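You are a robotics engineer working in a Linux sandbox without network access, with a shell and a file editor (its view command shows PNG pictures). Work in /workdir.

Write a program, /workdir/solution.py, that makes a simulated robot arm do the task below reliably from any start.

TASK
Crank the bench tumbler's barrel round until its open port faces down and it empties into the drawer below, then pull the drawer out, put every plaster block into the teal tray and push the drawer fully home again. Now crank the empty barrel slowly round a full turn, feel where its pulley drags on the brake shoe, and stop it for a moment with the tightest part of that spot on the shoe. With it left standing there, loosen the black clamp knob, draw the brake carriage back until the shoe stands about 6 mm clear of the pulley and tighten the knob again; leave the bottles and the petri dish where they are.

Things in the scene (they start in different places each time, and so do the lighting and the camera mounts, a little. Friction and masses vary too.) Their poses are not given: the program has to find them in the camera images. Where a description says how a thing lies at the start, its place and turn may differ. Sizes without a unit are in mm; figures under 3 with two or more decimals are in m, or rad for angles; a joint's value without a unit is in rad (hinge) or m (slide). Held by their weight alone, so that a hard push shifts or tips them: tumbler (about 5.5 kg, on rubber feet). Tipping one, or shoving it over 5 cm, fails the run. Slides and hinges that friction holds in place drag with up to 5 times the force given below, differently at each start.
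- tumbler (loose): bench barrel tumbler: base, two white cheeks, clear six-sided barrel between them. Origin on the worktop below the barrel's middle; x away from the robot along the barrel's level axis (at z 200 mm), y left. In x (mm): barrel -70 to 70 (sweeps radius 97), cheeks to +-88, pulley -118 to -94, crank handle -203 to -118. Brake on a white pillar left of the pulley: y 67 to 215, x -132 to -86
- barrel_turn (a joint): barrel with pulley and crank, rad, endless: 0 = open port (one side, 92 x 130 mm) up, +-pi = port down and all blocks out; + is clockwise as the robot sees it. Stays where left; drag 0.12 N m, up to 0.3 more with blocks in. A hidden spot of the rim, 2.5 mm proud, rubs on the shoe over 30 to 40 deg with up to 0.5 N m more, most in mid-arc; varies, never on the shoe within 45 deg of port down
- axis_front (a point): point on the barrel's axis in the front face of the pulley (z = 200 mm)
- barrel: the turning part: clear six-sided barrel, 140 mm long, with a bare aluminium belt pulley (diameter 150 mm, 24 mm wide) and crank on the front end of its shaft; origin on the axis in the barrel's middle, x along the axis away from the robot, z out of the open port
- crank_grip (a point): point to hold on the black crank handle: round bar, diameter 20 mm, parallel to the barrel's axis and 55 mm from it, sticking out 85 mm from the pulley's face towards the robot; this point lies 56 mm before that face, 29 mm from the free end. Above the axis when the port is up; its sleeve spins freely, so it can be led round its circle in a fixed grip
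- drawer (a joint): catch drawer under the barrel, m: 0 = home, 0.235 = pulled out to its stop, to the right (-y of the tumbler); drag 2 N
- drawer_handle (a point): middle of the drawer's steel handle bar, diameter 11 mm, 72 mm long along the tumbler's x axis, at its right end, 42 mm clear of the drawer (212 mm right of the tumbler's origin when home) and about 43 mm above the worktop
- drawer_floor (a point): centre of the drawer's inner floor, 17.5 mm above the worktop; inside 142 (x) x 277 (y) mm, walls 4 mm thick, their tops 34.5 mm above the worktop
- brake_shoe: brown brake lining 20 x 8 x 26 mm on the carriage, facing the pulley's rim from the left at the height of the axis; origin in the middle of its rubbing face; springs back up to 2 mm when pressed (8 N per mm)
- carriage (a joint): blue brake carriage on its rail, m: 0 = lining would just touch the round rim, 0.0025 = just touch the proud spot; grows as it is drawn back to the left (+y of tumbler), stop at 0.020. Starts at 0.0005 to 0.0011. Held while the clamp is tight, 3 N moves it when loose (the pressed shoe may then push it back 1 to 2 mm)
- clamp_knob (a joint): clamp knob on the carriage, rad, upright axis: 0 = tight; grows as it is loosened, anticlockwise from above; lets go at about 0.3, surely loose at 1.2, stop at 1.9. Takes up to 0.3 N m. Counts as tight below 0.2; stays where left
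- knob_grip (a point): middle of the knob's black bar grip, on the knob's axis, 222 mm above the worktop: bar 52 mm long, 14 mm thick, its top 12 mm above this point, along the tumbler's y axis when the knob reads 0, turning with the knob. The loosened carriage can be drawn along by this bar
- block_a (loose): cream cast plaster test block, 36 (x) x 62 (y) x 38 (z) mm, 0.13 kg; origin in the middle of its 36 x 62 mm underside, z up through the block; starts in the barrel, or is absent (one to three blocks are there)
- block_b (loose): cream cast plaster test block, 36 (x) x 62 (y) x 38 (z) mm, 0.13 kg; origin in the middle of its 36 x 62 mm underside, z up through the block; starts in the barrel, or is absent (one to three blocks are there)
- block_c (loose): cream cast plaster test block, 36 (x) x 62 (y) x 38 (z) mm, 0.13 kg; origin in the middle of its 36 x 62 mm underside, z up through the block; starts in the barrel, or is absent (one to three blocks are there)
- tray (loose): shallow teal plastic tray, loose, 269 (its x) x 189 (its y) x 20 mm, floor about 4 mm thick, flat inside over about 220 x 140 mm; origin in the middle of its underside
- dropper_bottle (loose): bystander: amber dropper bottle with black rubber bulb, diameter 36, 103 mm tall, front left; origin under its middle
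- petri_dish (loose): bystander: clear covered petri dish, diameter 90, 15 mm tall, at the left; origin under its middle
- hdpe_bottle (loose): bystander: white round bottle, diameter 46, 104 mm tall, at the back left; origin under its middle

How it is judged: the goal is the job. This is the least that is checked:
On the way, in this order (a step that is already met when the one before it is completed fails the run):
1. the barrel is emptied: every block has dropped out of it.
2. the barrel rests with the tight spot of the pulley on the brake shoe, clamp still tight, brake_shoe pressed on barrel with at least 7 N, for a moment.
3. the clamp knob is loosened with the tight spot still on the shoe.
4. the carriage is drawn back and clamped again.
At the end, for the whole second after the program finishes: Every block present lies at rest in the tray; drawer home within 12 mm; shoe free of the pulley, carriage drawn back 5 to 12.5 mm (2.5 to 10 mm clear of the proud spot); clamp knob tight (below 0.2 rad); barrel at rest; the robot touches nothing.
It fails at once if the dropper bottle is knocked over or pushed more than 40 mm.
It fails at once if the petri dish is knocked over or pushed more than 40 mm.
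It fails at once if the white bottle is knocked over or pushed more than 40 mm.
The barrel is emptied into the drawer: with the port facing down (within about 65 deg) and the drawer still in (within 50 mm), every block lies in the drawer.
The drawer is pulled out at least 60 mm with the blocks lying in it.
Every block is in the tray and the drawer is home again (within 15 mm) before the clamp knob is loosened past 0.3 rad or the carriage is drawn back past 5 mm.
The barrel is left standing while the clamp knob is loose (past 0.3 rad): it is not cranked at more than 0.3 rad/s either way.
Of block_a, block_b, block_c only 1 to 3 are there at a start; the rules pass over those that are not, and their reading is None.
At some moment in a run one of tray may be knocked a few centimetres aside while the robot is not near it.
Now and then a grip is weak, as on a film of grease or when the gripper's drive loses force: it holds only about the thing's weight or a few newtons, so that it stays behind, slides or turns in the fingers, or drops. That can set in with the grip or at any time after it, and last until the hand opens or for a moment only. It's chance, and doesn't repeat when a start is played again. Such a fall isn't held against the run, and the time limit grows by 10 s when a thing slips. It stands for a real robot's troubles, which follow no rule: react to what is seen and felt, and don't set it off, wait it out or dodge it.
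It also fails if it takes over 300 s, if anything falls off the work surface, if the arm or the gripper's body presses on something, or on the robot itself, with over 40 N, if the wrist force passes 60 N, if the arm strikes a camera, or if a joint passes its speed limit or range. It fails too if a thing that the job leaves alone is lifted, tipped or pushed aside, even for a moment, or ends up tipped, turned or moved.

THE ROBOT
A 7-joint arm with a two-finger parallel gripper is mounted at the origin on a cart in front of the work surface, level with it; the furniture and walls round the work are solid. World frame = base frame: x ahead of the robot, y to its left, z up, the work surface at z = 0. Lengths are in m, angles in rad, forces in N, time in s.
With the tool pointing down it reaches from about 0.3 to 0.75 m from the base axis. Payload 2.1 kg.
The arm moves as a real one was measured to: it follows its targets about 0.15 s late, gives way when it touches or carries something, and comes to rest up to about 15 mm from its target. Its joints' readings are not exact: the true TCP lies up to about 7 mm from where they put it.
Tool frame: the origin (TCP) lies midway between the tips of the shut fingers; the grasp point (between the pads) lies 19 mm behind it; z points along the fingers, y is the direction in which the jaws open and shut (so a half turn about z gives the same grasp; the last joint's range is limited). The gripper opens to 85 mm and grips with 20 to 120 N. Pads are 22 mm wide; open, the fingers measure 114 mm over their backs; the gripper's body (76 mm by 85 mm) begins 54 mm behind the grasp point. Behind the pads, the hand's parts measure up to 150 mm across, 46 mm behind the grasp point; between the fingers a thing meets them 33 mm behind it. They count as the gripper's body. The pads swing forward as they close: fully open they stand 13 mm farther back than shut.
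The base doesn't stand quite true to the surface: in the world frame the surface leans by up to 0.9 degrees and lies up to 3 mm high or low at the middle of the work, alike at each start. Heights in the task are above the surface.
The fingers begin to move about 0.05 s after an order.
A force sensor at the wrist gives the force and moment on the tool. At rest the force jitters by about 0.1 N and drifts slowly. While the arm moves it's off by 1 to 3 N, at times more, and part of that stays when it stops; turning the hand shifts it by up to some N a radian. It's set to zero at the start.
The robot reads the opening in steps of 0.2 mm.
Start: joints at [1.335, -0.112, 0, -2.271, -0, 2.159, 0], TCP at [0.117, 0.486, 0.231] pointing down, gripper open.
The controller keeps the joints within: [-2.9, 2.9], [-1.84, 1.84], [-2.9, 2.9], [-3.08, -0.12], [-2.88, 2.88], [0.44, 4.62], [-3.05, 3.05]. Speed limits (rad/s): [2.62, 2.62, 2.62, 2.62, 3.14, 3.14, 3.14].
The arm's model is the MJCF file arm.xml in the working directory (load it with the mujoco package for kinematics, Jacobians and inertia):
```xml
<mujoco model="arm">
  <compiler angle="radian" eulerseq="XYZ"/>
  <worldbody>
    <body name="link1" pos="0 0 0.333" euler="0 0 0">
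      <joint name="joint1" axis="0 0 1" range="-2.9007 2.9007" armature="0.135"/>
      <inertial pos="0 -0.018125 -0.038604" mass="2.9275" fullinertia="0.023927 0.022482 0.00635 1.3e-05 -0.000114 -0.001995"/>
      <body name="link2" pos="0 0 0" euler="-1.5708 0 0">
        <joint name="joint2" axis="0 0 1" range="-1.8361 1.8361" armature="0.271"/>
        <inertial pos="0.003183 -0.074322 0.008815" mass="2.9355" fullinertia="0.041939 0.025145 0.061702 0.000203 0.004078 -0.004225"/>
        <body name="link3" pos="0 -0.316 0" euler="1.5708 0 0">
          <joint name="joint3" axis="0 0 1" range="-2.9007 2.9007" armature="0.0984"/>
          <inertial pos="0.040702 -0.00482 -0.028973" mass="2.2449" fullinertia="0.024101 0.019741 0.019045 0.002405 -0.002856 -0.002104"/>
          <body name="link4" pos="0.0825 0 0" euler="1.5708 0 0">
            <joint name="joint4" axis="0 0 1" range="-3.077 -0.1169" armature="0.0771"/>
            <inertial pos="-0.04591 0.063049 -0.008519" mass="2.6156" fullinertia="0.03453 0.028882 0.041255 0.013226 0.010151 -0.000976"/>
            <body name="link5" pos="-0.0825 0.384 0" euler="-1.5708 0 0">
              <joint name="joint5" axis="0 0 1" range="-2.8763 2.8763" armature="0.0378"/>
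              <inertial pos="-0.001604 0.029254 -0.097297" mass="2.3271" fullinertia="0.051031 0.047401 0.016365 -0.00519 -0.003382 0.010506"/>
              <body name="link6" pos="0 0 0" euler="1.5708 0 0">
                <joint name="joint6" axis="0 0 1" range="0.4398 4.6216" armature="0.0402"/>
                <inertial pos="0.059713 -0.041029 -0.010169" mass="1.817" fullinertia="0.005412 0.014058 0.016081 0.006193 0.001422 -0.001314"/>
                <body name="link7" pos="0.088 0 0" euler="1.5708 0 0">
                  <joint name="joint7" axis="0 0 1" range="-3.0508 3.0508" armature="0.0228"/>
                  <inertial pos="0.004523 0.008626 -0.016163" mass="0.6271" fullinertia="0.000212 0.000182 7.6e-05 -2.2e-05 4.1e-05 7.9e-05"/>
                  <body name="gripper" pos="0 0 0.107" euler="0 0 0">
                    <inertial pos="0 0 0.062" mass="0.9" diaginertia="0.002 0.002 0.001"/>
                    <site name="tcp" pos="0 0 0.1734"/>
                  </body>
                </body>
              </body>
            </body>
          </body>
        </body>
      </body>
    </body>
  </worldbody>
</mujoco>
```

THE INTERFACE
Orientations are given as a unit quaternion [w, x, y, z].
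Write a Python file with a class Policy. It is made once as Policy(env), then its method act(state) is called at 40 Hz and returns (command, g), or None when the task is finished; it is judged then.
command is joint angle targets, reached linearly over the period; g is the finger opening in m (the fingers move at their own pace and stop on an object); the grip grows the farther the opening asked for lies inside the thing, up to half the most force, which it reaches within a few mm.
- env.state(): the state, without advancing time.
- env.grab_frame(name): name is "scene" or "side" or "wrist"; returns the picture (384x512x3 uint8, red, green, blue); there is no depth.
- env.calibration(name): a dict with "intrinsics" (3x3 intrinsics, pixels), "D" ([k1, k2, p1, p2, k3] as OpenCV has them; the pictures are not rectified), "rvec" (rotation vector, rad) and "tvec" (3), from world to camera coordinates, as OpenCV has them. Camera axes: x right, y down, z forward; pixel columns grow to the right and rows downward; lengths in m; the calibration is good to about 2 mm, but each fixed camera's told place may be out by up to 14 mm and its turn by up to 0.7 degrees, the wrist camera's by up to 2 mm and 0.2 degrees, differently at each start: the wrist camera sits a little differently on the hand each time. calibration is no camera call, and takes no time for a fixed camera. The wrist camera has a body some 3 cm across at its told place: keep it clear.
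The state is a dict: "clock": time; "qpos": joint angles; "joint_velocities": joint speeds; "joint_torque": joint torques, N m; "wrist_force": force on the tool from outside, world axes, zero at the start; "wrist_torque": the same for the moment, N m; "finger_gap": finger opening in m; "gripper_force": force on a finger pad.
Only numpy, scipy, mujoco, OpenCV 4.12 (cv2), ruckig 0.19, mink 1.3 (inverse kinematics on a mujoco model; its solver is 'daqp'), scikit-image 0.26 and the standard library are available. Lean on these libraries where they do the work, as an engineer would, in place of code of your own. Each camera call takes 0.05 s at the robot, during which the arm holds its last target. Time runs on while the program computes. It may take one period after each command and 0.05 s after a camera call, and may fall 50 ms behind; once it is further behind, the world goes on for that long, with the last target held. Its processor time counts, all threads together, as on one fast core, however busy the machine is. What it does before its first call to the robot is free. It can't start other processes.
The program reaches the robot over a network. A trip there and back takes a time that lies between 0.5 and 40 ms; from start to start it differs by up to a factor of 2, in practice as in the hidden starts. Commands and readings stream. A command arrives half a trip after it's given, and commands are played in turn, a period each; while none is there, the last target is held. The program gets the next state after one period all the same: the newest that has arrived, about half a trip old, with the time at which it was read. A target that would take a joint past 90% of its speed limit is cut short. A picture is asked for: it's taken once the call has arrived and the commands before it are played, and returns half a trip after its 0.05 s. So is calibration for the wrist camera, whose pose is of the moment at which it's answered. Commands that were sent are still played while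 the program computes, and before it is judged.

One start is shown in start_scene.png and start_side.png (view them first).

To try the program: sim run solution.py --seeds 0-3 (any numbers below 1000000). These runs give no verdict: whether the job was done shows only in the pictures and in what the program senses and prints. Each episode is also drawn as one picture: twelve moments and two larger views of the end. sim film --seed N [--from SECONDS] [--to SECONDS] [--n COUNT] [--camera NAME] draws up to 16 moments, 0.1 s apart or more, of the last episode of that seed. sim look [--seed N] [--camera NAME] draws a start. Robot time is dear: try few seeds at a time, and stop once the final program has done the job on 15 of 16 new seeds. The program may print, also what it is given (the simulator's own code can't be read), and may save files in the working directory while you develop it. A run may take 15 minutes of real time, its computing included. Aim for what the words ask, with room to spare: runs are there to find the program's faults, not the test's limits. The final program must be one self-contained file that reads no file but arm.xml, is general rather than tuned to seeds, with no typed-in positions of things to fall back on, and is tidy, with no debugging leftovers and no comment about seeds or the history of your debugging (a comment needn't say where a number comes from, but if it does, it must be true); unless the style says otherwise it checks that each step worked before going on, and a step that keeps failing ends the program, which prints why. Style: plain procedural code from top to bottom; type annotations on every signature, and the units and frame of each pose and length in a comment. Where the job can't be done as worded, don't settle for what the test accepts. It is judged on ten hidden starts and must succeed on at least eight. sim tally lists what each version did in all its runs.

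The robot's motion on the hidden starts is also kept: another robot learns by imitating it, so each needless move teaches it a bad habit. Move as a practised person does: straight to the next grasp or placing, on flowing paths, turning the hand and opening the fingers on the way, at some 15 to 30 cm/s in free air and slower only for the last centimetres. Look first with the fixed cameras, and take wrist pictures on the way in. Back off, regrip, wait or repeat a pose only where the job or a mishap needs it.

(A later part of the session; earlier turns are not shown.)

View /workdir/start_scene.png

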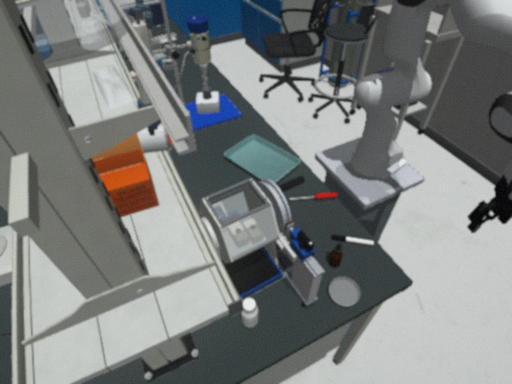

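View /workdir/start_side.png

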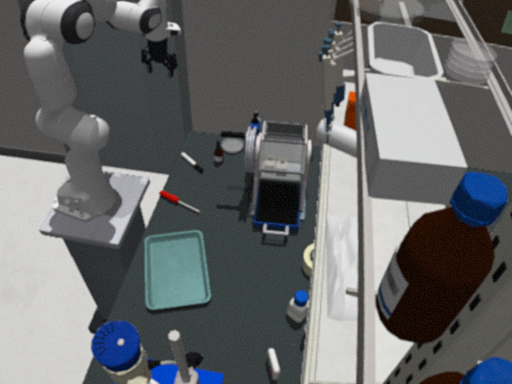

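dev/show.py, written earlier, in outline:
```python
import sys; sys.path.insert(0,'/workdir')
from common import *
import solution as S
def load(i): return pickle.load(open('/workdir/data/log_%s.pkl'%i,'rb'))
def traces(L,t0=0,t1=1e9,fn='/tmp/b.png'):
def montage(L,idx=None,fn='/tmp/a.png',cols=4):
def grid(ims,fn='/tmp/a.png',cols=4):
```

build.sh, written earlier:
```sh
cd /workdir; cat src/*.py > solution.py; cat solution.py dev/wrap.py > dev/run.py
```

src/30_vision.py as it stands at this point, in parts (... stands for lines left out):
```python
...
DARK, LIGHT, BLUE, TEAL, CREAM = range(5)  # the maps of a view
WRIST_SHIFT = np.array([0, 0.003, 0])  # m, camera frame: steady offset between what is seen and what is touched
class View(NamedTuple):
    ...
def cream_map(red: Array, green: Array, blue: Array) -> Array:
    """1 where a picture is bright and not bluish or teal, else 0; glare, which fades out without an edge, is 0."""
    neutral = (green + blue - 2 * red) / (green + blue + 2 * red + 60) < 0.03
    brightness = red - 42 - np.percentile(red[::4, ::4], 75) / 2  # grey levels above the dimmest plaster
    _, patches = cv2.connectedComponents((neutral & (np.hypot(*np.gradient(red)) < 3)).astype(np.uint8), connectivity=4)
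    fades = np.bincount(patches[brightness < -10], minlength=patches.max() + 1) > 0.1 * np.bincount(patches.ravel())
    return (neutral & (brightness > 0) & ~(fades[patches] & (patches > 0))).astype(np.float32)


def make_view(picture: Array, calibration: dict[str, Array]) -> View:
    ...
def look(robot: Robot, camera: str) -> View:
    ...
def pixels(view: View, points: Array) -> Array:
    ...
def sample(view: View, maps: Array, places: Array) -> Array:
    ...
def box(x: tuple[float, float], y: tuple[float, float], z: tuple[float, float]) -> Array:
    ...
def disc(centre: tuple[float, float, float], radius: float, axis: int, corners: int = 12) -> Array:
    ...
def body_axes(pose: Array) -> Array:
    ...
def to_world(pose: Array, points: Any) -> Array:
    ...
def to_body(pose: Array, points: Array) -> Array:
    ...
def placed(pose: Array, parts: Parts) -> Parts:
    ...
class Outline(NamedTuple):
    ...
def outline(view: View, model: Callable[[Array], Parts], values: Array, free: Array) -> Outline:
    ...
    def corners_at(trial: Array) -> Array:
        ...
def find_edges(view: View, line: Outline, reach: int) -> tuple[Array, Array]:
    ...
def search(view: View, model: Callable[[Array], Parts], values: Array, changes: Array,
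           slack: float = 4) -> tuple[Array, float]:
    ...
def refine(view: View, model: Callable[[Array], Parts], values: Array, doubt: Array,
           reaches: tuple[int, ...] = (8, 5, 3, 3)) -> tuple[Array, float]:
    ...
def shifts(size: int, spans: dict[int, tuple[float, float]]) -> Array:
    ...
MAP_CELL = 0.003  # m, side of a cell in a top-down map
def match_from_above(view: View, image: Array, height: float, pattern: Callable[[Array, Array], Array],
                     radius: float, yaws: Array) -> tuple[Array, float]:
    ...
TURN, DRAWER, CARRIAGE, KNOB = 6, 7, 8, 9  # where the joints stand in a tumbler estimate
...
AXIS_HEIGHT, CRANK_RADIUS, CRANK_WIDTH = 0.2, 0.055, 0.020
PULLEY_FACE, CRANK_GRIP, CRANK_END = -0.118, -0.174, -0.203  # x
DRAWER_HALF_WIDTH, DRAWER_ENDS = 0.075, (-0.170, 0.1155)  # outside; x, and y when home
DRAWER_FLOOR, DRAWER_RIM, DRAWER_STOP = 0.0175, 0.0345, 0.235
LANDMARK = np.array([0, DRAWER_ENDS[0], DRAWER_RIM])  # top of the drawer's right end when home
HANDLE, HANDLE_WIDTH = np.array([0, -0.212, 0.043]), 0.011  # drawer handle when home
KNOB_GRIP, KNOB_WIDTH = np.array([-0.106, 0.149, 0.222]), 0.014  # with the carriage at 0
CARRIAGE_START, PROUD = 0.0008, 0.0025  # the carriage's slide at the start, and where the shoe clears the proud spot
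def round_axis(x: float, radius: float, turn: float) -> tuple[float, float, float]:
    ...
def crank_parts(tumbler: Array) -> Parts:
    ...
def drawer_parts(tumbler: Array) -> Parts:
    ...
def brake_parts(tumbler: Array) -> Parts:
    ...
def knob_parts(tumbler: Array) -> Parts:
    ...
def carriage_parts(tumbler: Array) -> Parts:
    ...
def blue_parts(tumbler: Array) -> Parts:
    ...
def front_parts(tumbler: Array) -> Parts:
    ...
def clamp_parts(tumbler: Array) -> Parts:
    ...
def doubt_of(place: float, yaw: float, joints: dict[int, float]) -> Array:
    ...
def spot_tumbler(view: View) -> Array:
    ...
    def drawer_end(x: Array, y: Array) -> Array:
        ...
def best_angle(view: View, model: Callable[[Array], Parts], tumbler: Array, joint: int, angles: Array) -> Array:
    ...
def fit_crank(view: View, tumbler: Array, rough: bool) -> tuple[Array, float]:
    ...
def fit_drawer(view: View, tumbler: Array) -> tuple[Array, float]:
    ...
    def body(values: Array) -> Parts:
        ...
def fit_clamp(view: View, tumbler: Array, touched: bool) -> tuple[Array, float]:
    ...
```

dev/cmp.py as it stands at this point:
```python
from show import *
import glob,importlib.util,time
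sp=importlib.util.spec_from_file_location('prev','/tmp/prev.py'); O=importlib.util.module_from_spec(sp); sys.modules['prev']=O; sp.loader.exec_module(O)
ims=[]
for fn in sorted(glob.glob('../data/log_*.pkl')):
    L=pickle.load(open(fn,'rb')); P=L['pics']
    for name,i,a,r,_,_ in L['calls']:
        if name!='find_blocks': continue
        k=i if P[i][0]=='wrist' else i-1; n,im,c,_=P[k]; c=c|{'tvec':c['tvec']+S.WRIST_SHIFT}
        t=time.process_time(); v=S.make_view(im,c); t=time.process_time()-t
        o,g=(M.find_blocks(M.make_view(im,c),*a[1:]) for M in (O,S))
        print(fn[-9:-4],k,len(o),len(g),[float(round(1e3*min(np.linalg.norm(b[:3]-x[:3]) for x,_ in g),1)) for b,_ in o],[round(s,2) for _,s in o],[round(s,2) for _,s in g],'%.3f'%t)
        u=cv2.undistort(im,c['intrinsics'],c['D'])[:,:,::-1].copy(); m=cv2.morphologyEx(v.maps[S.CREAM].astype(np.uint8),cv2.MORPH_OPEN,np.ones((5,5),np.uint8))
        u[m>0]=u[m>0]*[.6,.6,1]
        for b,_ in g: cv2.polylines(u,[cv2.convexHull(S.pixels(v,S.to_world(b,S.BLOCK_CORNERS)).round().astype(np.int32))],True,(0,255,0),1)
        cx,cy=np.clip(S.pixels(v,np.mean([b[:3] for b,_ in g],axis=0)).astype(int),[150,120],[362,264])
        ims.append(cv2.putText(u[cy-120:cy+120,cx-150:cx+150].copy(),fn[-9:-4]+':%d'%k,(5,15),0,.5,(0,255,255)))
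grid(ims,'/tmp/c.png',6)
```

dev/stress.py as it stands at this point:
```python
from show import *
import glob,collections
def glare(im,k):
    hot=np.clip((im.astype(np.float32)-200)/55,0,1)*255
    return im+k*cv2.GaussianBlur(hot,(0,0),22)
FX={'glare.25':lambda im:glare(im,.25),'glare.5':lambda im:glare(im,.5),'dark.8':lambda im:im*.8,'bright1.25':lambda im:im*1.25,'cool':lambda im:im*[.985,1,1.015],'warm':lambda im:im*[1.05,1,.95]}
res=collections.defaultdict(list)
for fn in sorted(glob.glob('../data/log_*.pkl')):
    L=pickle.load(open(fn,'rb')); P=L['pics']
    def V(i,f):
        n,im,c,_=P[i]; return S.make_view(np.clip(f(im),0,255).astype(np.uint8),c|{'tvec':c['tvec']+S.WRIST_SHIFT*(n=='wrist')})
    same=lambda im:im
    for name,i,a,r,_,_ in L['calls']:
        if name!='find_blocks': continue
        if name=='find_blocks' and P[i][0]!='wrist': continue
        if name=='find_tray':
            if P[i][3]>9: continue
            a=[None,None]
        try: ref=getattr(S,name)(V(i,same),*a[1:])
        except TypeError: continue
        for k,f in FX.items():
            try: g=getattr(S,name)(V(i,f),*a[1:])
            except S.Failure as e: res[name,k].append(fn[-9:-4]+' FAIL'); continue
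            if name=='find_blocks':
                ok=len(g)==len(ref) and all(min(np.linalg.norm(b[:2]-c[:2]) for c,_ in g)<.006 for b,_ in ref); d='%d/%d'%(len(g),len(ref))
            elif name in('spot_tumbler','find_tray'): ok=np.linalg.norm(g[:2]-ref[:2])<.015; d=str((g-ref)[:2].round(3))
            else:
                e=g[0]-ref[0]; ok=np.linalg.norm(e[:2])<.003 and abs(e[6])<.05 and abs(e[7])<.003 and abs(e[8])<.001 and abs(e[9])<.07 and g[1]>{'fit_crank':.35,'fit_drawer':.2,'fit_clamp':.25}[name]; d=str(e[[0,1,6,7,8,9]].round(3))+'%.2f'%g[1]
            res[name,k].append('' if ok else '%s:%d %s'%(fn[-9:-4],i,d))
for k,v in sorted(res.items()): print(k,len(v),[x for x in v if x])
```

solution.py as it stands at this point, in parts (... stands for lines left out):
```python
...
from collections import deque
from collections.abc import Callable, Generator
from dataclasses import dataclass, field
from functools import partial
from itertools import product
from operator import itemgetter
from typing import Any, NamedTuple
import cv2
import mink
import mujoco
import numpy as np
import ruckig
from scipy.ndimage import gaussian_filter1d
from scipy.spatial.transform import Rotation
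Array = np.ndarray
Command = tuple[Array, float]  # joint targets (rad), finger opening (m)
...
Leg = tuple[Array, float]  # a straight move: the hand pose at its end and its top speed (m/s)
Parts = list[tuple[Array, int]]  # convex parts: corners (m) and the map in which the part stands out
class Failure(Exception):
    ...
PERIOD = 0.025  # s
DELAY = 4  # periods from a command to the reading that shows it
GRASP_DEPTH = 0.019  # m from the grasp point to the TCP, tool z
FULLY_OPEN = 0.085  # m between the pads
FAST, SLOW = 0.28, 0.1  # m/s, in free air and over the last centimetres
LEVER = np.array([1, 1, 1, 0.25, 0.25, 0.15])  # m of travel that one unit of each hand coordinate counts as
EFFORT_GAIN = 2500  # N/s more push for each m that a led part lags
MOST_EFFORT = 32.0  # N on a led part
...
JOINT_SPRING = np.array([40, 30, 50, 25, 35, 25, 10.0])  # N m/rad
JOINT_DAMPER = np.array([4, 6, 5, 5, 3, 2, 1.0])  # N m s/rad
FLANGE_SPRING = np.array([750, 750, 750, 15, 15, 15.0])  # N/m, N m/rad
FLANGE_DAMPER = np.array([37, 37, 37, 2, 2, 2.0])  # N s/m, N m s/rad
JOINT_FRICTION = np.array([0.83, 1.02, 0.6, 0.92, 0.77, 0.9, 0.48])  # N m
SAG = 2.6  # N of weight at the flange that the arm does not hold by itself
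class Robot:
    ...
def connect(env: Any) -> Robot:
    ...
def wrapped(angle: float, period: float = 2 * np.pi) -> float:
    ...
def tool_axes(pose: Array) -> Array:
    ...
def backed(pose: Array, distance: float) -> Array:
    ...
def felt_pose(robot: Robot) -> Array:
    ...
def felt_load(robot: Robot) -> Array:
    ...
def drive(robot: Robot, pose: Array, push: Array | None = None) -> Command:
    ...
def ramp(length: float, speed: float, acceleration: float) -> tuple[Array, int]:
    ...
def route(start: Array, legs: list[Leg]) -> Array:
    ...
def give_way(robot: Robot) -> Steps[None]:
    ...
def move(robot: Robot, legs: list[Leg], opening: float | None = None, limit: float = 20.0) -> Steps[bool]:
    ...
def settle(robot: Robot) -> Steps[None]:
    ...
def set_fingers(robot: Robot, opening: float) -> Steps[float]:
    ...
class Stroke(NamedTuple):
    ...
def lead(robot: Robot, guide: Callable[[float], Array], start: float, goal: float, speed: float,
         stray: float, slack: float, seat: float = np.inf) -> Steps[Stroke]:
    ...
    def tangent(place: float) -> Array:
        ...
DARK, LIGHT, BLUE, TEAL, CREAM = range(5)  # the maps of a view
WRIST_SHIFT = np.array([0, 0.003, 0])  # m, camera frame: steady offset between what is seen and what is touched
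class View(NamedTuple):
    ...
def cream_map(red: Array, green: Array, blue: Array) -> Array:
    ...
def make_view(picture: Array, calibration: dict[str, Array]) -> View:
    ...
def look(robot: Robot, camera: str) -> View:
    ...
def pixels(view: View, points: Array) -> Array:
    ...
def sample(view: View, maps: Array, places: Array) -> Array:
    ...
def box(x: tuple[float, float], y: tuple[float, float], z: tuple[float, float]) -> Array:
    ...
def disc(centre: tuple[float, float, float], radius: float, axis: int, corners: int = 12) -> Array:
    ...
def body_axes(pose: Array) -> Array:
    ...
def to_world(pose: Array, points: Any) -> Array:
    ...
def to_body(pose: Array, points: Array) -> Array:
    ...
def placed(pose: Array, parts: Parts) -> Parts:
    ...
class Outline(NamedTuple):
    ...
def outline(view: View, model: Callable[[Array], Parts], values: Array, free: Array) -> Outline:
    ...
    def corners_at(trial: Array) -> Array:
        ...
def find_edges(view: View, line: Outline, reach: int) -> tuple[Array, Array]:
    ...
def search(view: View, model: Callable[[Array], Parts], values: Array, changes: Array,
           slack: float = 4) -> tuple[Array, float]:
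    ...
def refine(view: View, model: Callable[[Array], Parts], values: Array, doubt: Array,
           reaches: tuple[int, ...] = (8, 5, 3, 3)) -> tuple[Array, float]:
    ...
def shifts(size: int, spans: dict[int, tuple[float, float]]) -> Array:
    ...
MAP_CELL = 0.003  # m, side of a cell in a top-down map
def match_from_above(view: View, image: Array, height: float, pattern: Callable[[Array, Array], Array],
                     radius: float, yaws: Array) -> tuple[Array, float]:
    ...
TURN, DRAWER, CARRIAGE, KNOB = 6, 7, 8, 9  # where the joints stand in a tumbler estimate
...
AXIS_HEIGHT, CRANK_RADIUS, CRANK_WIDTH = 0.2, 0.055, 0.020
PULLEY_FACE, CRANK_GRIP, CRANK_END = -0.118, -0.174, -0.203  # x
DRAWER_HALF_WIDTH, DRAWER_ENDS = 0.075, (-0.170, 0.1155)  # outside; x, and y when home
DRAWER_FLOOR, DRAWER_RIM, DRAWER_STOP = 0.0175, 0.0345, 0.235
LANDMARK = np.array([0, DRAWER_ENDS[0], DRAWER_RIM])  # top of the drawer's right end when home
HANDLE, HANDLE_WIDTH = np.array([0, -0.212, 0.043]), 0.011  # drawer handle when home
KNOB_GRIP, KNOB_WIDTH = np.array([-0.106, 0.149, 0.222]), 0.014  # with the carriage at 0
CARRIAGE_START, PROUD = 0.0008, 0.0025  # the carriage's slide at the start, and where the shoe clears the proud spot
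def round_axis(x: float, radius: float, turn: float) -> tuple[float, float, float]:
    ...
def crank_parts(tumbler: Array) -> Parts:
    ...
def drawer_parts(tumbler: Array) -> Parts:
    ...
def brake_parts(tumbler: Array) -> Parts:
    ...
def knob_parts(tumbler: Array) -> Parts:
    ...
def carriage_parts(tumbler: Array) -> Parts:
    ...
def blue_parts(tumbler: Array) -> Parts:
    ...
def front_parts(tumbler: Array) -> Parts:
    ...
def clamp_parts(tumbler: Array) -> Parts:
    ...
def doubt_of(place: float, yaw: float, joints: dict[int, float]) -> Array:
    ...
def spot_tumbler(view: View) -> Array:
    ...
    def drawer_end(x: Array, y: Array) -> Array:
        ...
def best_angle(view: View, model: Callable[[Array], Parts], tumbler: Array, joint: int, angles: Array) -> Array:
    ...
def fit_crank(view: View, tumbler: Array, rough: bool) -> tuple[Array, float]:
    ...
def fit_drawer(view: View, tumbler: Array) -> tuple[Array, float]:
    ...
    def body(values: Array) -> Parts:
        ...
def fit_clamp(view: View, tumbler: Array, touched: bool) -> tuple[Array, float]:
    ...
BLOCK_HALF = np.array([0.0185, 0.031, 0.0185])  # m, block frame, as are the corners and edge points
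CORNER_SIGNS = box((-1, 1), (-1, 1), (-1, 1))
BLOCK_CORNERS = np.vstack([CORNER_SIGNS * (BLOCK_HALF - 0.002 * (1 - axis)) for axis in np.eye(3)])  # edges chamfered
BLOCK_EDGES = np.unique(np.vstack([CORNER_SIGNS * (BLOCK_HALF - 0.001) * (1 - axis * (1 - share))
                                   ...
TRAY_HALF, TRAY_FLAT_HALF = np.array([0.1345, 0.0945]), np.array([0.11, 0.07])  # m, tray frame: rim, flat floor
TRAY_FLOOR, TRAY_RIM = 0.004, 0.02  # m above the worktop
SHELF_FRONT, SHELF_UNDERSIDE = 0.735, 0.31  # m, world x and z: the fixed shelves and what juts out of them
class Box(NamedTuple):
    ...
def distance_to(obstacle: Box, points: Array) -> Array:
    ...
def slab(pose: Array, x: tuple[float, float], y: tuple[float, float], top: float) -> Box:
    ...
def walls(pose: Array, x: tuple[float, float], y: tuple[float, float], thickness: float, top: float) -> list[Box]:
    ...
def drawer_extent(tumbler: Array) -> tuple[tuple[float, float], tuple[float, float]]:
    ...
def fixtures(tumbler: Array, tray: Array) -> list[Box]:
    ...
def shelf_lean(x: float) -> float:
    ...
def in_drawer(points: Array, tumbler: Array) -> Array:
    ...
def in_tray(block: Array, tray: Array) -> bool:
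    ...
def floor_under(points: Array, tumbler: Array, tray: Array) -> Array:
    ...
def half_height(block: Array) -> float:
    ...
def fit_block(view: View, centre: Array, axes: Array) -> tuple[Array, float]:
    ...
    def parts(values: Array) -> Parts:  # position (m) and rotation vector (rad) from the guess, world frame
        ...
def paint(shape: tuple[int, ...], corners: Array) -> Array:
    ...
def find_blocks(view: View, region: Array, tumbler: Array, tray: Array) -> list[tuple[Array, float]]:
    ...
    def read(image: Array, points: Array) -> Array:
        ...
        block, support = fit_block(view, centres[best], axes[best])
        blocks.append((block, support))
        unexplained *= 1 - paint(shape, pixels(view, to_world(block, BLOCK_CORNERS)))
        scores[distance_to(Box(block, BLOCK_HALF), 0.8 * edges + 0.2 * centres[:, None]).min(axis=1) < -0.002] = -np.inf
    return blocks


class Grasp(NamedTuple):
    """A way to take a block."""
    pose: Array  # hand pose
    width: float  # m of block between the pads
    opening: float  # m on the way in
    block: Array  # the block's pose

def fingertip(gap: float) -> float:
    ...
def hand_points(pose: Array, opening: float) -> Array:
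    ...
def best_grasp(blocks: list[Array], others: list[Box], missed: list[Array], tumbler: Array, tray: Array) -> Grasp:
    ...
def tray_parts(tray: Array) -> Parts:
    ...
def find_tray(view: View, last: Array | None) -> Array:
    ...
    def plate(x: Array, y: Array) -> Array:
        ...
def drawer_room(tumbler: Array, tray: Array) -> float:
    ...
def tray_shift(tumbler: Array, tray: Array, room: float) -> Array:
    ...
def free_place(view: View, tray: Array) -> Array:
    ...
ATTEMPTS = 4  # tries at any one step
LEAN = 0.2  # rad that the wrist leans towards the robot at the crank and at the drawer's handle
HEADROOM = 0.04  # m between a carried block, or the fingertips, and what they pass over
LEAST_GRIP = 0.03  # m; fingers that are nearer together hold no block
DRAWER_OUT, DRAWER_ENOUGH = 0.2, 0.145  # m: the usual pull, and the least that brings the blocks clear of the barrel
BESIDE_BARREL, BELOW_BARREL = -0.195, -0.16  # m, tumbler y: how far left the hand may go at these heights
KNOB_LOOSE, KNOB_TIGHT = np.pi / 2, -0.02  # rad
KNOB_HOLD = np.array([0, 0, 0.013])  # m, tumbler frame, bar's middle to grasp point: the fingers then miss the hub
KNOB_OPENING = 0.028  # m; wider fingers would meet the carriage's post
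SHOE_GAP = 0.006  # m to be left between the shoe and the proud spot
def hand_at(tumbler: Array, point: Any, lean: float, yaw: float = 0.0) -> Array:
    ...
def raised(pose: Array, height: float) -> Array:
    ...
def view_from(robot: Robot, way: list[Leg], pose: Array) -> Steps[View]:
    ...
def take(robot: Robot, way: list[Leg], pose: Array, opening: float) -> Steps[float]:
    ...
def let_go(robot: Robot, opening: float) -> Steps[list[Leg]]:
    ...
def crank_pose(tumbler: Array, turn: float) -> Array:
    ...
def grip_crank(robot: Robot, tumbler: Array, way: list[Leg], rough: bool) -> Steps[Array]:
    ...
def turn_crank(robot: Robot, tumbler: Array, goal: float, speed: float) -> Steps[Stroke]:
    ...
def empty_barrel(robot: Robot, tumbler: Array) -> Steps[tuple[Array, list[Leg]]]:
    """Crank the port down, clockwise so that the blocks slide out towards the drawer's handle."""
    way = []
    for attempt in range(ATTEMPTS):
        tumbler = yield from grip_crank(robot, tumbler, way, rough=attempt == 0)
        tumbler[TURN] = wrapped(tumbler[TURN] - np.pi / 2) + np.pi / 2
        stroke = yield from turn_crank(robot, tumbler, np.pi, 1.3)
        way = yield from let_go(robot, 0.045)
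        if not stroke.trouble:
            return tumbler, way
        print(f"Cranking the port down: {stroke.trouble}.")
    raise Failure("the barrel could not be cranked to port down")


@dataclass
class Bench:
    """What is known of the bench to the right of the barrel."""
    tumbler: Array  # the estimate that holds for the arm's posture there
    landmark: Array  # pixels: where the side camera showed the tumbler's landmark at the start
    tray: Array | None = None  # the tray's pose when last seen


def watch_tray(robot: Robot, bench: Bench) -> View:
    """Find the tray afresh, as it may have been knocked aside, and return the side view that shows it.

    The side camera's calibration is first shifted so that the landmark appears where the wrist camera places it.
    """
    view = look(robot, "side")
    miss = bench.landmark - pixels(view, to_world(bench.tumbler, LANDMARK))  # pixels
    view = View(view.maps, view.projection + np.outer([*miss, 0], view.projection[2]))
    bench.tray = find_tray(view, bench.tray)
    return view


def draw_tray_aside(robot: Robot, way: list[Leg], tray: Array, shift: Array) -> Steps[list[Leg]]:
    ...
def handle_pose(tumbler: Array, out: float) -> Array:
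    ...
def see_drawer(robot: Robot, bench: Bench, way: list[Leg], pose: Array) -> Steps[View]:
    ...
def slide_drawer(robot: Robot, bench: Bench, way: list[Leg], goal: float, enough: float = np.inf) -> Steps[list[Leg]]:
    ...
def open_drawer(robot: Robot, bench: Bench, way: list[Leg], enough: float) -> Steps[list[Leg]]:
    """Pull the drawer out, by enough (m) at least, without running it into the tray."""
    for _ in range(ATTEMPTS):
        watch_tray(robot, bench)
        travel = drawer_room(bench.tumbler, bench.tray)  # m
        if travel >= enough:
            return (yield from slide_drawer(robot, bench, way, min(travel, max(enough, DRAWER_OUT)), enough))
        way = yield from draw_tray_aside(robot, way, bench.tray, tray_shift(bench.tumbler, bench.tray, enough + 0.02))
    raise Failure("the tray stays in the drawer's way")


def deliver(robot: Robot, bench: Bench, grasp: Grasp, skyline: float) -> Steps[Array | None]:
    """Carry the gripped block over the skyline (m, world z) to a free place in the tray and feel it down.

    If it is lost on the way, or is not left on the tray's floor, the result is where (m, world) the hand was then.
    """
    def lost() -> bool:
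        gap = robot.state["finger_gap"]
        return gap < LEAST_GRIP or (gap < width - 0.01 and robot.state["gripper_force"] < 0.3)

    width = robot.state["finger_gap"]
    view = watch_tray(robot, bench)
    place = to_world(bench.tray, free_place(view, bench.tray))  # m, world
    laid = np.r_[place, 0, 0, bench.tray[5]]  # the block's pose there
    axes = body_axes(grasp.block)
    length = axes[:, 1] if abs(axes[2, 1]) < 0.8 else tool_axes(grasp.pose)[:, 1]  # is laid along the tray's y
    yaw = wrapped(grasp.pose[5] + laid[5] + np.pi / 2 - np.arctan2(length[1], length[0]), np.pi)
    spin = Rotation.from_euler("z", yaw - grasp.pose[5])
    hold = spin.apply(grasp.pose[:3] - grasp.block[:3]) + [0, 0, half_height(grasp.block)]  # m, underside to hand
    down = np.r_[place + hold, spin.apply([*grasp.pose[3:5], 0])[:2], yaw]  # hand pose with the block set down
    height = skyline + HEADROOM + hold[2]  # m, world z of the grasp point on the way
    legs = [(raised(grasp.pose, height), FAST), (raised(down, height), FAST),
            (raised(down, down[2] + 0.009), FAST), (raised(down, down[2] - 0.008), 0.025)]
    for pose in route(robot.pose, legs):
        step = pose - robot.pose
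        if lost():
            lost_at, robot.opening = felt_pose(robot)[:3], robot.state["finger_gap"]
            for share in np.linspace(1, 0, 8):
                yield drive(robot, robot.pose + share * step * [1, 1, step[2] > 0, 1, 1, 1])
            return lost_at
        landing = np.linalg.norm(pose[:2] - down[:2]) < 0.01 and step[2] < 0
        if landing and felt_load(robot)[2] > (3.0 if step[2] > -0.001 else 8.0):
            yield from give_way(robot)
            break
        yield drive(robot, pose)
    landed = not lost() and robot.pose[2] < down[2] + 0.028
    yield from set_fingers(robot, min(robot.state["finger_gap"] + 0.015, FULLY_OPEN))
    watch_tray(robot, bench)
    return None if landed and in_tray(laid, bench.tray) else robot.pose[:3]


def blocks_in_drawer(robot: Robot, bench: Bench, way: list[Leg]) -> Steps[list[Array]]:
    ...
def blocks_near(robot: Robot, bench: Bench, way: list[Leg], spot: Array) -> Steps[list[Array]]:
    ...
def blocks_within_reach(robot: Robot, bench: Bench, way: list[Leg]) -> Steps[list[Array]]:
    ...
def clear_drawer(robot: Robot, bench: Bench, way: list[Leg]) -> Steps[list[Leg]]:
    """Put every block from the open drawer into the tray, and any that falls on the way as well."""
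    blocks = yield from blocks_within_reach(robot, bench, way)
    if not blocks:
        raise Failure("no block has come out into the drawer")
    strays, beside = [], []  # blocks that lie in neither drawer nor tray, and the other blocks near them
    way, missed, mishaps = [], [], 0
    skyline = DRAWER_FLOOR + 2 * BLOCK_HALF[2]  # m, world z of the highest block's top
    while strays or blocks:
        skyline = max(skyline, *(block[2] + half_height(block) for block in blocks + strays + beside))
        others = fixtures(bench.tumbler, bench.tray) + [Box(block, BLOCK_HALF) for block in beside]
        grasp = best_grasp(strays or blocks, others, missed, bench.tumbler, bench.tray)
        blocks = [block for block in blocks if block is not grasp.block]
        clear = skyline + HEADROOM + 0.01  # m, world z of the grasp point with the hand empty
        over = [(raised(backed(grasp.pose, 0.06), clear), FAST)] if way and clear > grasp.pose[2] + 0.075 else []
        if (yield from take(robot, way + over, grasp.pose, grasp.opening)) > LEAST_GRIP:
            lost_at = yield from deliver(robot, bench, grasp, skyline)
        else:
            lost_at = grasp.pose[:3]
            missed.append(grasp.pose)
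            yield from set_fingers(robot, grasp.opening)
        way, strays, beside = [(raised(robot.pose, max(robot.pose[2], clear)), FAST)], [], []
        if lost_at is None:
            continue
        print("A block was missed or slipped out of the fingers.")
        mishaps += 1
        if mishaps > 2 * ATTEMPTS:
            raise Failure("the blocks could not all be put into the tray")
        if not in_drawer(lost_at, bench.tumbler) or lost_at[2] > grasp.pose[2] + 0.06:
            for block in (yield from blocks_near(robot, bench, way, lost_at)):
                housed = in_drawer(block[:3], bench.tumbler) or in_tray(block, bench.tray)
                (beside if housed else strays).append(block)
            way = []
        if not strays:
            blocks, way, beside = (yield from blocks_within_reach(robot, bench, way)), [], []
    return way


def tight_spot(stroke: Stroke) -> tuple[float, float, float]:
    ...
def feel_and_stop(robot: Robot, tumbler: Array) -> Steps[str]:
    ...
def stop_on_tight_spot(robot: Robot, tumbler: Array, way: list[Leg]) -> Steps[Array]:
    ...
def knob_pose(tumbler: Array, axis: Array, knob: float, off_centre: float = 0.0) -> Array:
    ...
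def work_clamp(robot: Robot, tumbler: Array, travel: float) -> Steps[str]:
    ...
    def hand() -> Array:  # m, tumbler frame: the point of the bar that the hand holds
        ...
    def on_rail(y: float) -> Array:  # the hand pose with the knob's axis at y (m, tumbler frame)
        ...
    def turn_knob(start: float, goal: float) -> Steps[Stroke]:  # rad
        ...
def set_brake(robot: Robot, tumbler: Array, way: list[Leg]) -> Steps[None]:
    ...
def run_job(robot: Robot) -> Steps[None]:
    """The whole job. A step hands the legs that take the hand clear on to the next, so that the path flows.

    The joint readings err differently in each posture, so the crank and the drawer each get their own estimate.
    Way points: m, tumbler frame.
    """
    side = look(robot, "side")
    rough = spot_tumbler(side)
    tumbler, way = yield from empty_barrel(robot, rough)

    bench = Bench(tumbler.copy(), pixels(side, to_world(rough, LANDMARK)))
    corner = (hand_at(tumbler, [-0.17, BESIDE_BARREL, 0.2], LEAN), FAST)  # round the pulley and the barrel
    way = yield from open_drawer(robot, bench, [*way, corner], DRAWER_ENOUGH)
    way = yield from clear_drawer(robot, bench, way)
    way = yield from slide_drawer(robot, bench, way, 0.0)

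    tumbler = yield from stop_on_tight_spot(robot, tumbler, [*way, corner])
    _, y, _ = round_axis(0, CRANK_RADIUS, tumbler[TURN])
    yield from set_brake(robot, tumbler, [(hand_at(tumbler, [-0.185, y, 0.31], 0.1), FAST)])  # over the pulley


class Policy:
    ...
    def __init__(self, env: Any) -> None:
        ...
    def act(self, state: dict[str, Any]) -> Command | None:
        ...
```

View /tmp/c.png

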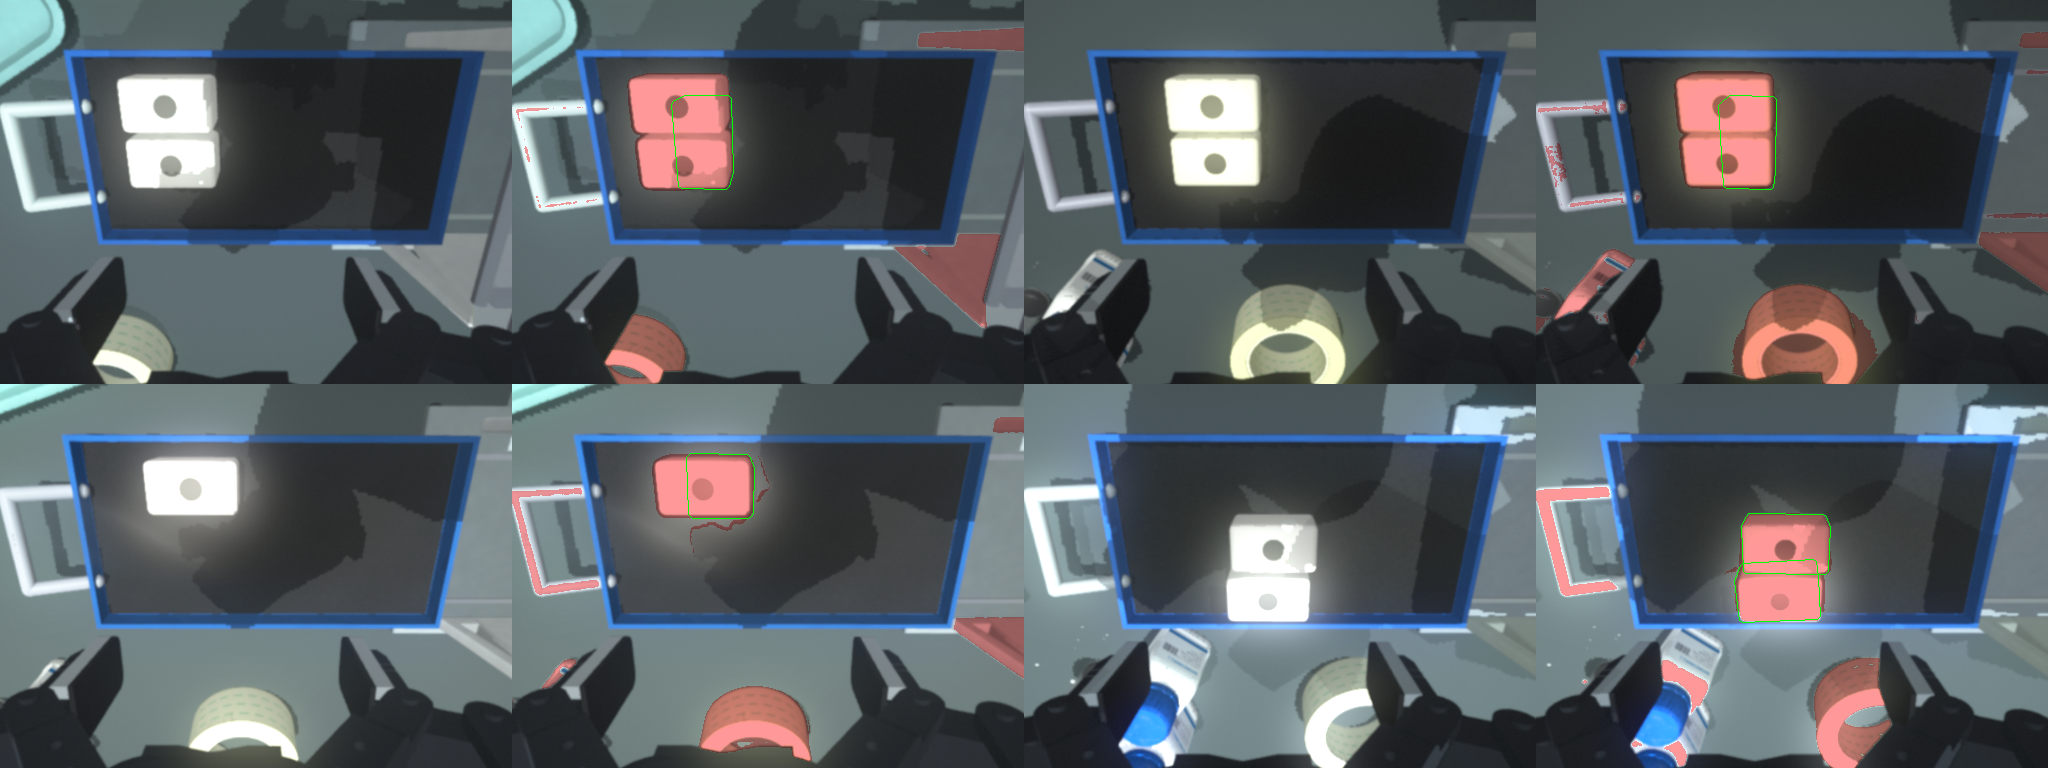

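```bash
cd /workdir && python - <<'E'
s=open('src/30_vision.py').read()
a="    return (neutral & (brightness > 0) & ~(fades[patches] & (patches > 0))).astype(np.float32)\n"
assert a in s
s=s.replace(a,"""    glare = cv2.dilate((fades[patches] & (patches > 0) & (brightness > -10)).astype(np.uint8), np.ones((5, 5)))
    return (neutral & (brightness > 0) & (glare == 0)).astype(np.float32)
""")
open('src/30_vision.py','w').write(s)
E
sh dev/build.sh; cd dev; python cmp.py; python stress.py; python - <<'E'
from show import *
import glob
for fn in sorted(glob.glob('../data/log_*.pkl')):
    L=pickle.load(open(fn,'rb')); P=L['pics']; C=L['calls']
    ov=[c for c in C if c[0]=='find_blocks']; 
    if not ov: continue
    sv=S.make_view(*P[0][1:3]); mark=S.pixels(sv,S.to_world(S.spot_tumbler(sv),S.LANDMARK)); row=[]
    tend=[c[5] for c in C if c[0]=='fit_drawer'][-1]
    for i,(n,im,cal,t) in enumerate(P):
        if n!='side' or not ov[0][5]<t<tend: continue
        tb=[c for c in C if c[0]=='fit_drawer' and c[5]<=t][-1][3][0]
        T=[x for x in L['ticks'] if x[0]['clock']<=t][-1]
        if T[1][1]==0 or T[3][2]>.09: continue
        v=S.make_view(im,cal); v=S.View(v.maps,v.projection+np.outer([*(mark-S.pixels(v,S.to_world(tb,S.LANDMARK))),0],v.projection[2]))
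        x,y=S.drawer_extent(tb); reg=S.to_world(tb,S.box((x[0]+.015,x[1]-.015),(y[0]+.015,min(y[1],-.08)),(S.DRAWER_RIM,)*2))
        m=S.paint(v.maps.shape[1:],S.pixels(v,reg))>0; Lm=v.maps[S.LIGHT][m]
        row.append('%.3f/%.3f(%.2f)'%(v.maps[S.CREAM][m].mean(),(Lm>np.median(Lm)+.25).mean(),np.median(Lm)))
    print(fn[-9:-4],*row)
E
```

```text
08005 4 3 3 [0.0, 0.0, 0.0] [0.66, 0.59, 0.68] [0.66, 0.59, 0.68] 0.036
08005 10 1 1 [0.0] [0.65] [0.65] 0.020
08338 4 2 2 [0.0, 0.0] [0.68, 0.65] [0.68, 0.65] 0.022
18807 5 3 3 [0.0, 0.0, 0.0] [0.66, 0.55, 0.28] [0.66, 0.55, 0.28] 0.021
18807 7 3 3 [0.0, 0.0, 0.0] [0.68, 0.31, 0.29] [0.68, 0.31, 0.29] 0.020
18807 10 2 2 [0.0, 0.0] [0.65, 0.61] [0.65, 0.62] 0.021
18807 12 1 1 [0.0] [0.62] [0.62] 0.018
19223 4 3 3 [0.0, 0.0, 0.0] [0.67, 0.59, 0.4] [0.67, 0.59, 0.4] 0.019
19223 6 1 1 [0.0] [0.8] [0.8] 0.018
19223 10 1 1 [0.1] [0.83] [0.96] 0.018
19223 13 2 2 [0.0, 0.0] [0.54, 0.81] [0.54, 0.81] 0.018
19223 15 1 1 [0.0] [0.61] [0.61] 0.018
24650 4 2 2 [0.0, 0.2] [0.7, 0.48] [0.67, 0.43] 0.018
25192 4 1 1 [0.0] [0.79] [0.79] 0.019
28316 5 3 3 [0.0, 0.0, 0.0] [0.58, 0.69, 0.31] [0.58, 0.69, 0.31] 0.019
28316 9 1 1 [0.0] [0.64] [0.64] 0.020
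45353 4 1 1 [0.0] [0.65] [0.65] 0.019
46167 7 1 1 [0.0] [0.88] [0.88] 0.019
54653 4 2 2 [0.0, 0.0] [0.8, 0.87] [0.8, 0.87] 0.019
54653 6 1 1 [0.0] [0.72] [0.72] 0.020
57144 5 2 2 [0.0, 0.0] [0.64, 0.97] [0.64, 0.97] 0.018
57144 8 2 2 [0.0, 0.0] [0.82, 0.96] [0.82, 0.96] 0.025
57144 10 1 1 [0.1] [0.82] [0.76] 0.019
57144 15 1 1 [0.0] [0.79] [0.79] 0.018
57144 17 1 1 [0.0] [0.99] [0.99] 0.019
67887 5 2 2 [0.0, 1.6] [0.63, 0.45] [0.63, 0.56] 0.018
70482 5 1 1 [1.2] [0.21] [0.92] 0.018
71101 4 1 1 [0.0] [0.86] [0.86] 0.019
78363 5 3 3 [0.0, 0.0, 0.0] [0.61, 0.55, 0.65] [0.61, 0.55, 0.65] 0.019
78363 8 2 2 [0.0, 0.0] [0.56, 0.84] [0.56, 0.84] 0.020
79537 5 1 1 [1.6] [0.42] [0.81] 0.019
98942 5 3 3 [0.0, 0.0, 0.0] [0.52, 0.5, 0.66] [0.49, 0.5, 0.66] 0.018
98942 9 2 2 [0.0, 0.0] [0.58, 0.86] [0.58, 0.86] 0.019
('find_blocks', 'bright1.25') 27 []
('find_blocks', 'cool') 27 []
('find_blocks', 'dark.8') 27 []
('find_blocks', 'glare.25') 27 []
('find_blocks', 'glare.5') 27 []
('find_blocks', 'warm') 27 []
08005 0.159/0.272(0.44) 0.080/0.155(0.43) 0.000/0.034(0.43)
08338 0.068/0.124(0.40) 0.000/0.009(0.40)
18807
19223
24650
25192 0.000/0.006(0.43)
28316
45353
46167
54653
57144 0.075/0.129(0.41) 0.000/0.000(0.41)
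67887 0.072/0.105(0.50) 0.000/0.006(0.50)
70482 0.000/0.002(0.40)
71101
78363
79537 0.000/0.014(0.50)
98942 0.143/0.246(0.41) 0.070/0.130(0.40) 0.000/0.026(0.40)
```

```bash
cd /workdir && python - <<'E'
def sub(fn, pairs):
    s=open(fn).read()
    for a,b in pairs:
        assert s.count(a)==1,(fn,a,s.count(a))
        s=s.replace(a,b)
    open(fn,'w').write(s)
sub('src/40_blocks.py',[
("class Grasp(NamedTuple):",'''def looks_empty(view: View, tumbler: Array) -> bool:
    """Whether a side view shows no plaster in the open part of the drawer."""
    x, y = drawer_extent(tumbler)
    mouth = box((x[0] + 0.015, x[1] - 0.015), (y[0] + 0.015, min(y[1], -0.08)), (DRAWER_RIM,) * 2)  # m, tumbler frame
    inside = paint(view.maps.shape[1:], pixels(view, to_world(tumbler, mouth))) > 0
    return bool(view.maps[CREAM][inside].mean() < 0.025)


class Grasp(NamedTuple):'''),
])
sub('src/50_job.py',[
("""    tray: Array | None = None  # the tray's pose when last seen
""","""    side: View  # the latest side view
    tray: Array | None = None  # the tray's pose in it
"""),
('''def watch_tray(robot: Robot, bench: Bench) -> View:
    """Find the tray afresh, as it may have been knocked aside, and return the side view that shows it.
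''','''def watch_tray(robot: Robot, bench: Bench) -> None:
    """Take a side view and find the tray afresh, as it may have been knocked aside.
'''),
("""    view = View(view.maps, view.projection + np.outer([*miss, 0], view.projection[2]))
    bench.tray = find_tray(view, bench.tray)
    return view
""","""    bench.side = View(view.maps, view.projection + np.outer([*miss, 0], view.projection[2]))
    bench.tray = find_tray(bench.side, bench.tray)
"""),
("""    view = watch_tray(robot, bench)
    place = to_world(bench.tray, free_place(view, bench.tray))""","""    watch_tray(robot, bench)
    place = to_world(bench.tray, free_place(bench.side, bench.tray))"""),
("""        if lost_at is None:
            continue
""","""        if lost_at is None:
            if not blocks and not looks_empty(bench.side, bench.tumbler):
                blocks, way = (yield from blocks_within_reach(robot, bench, way)), []
            continue
"""),
("pixels(side, to_world(rough, LANDMARK)))","pixels(side, to_world(rough, LANDMARK)), side)"),
])
E
sh dev/build.sh; awk 'length>120{print FILENAME": "FNR": "$0}' solution.py; sed -n '/^def cream_map/,/^def look/p' solution.py; md5sum solution.py
# one logged run in which the first overview is made to overlook a block, to exercise the new check
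cat dev/run.py > dev/runD.py; cat >> dev/runD.py <<'E'
_fb, _seen = find_blocks, []
def find_blocks(*a):
    r = _fb(*a); _seen.append(len(r)); print('blocks found', len(r))
    return r[:-1] if len(_seen) == 1 and len(r) > 1 else r
E
sim run dev/runD.py --seeds 103
```

```text
def cream_map(red: Array, green: Array, blue: Array) -> Array:
    """1 where a picture is bright and not bluish or teal, else 0; glare, which fades out without an edge, is 0."""
    neutral = (green + blue - 2 * red) / (green + blue + 2 * red + 60) < 0.03
    brightness = red - 42 - np.percentile(red[::4, ::4], 75) / 2  # grey levels above the dimmest plaster
    _, patches = cv2.connectedComponents((neutral & (np.hypot(*np.gradient(red)) < 3)).astype(np.uint8), connectivity=4)
    fades = np.bincount(patches[brightness < -10], minlength=patches.max() + 1) > 0.1 * np.bincount(patches.ravel())
    glare = cv2.dilate((fades[patches] & (patches > 0) & (brightness > -10)).astype(np.uint8), np.ones((5, 5)))
    return (neutral & (brightness > 0) & (glare == 0)).astype(np.float32)


def make_view(picture: Array, calibration: dict[str, Array]) -> View:
    """Rectify a picture and split it into maps; the colour maps run from 0 to 1."""
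    intrinsics = calibration["intrinsics"]
    rectified = cv2.undistort(picture, intrinsics, calibration["D"]).astype(np.float32)
    red, green, blue = cv2.split(cv2.GaussianBlur(rectified, (0, 0), 0.8))
    light = np.sqrt((red + green + blue) / 384)
    bluish = np.clip(3 * (blue - red) / (blue + red + 30) - 0.2, 0, 1)
    teal = np.clip((green - red - np.maximum(blue - green, 0)) / 40, 0, 1)
    extrinsics = np.c_[cv2.Rodrigues(calibration["rvec"])[0], calibration["tvec"]]
    return View(np.stack([-light, light, bluish, teal, cream_map(red, green, blue)]), intrinsics @ extrinsics)


def look(robot: Robot, camera: str) -> View:
481c78fdaf91fdc8354efca4c27ccda3  solution.py
seed 103: ran (71.33 s, 0.92 s of it while the program computed)
  peaks (forces smoothed over 0.04 s; joint_speed as a share of its limit): {'wrist_N': 18.84, 'joint_speed': 0.59}
  printed:
    log 67887
    [19.4] blocks found 2
    [26.7] blocks found 1
    [29.3] A block was missed or slipped out of the fingers.
    [30.2] blocks found 1
    [69.7] Done: the shoe stands 5.6 mm clear and the knob reads -0.01 rad.
seed 103 drawn, picture: /workdir/pics/film_53_103.png
1 run
```

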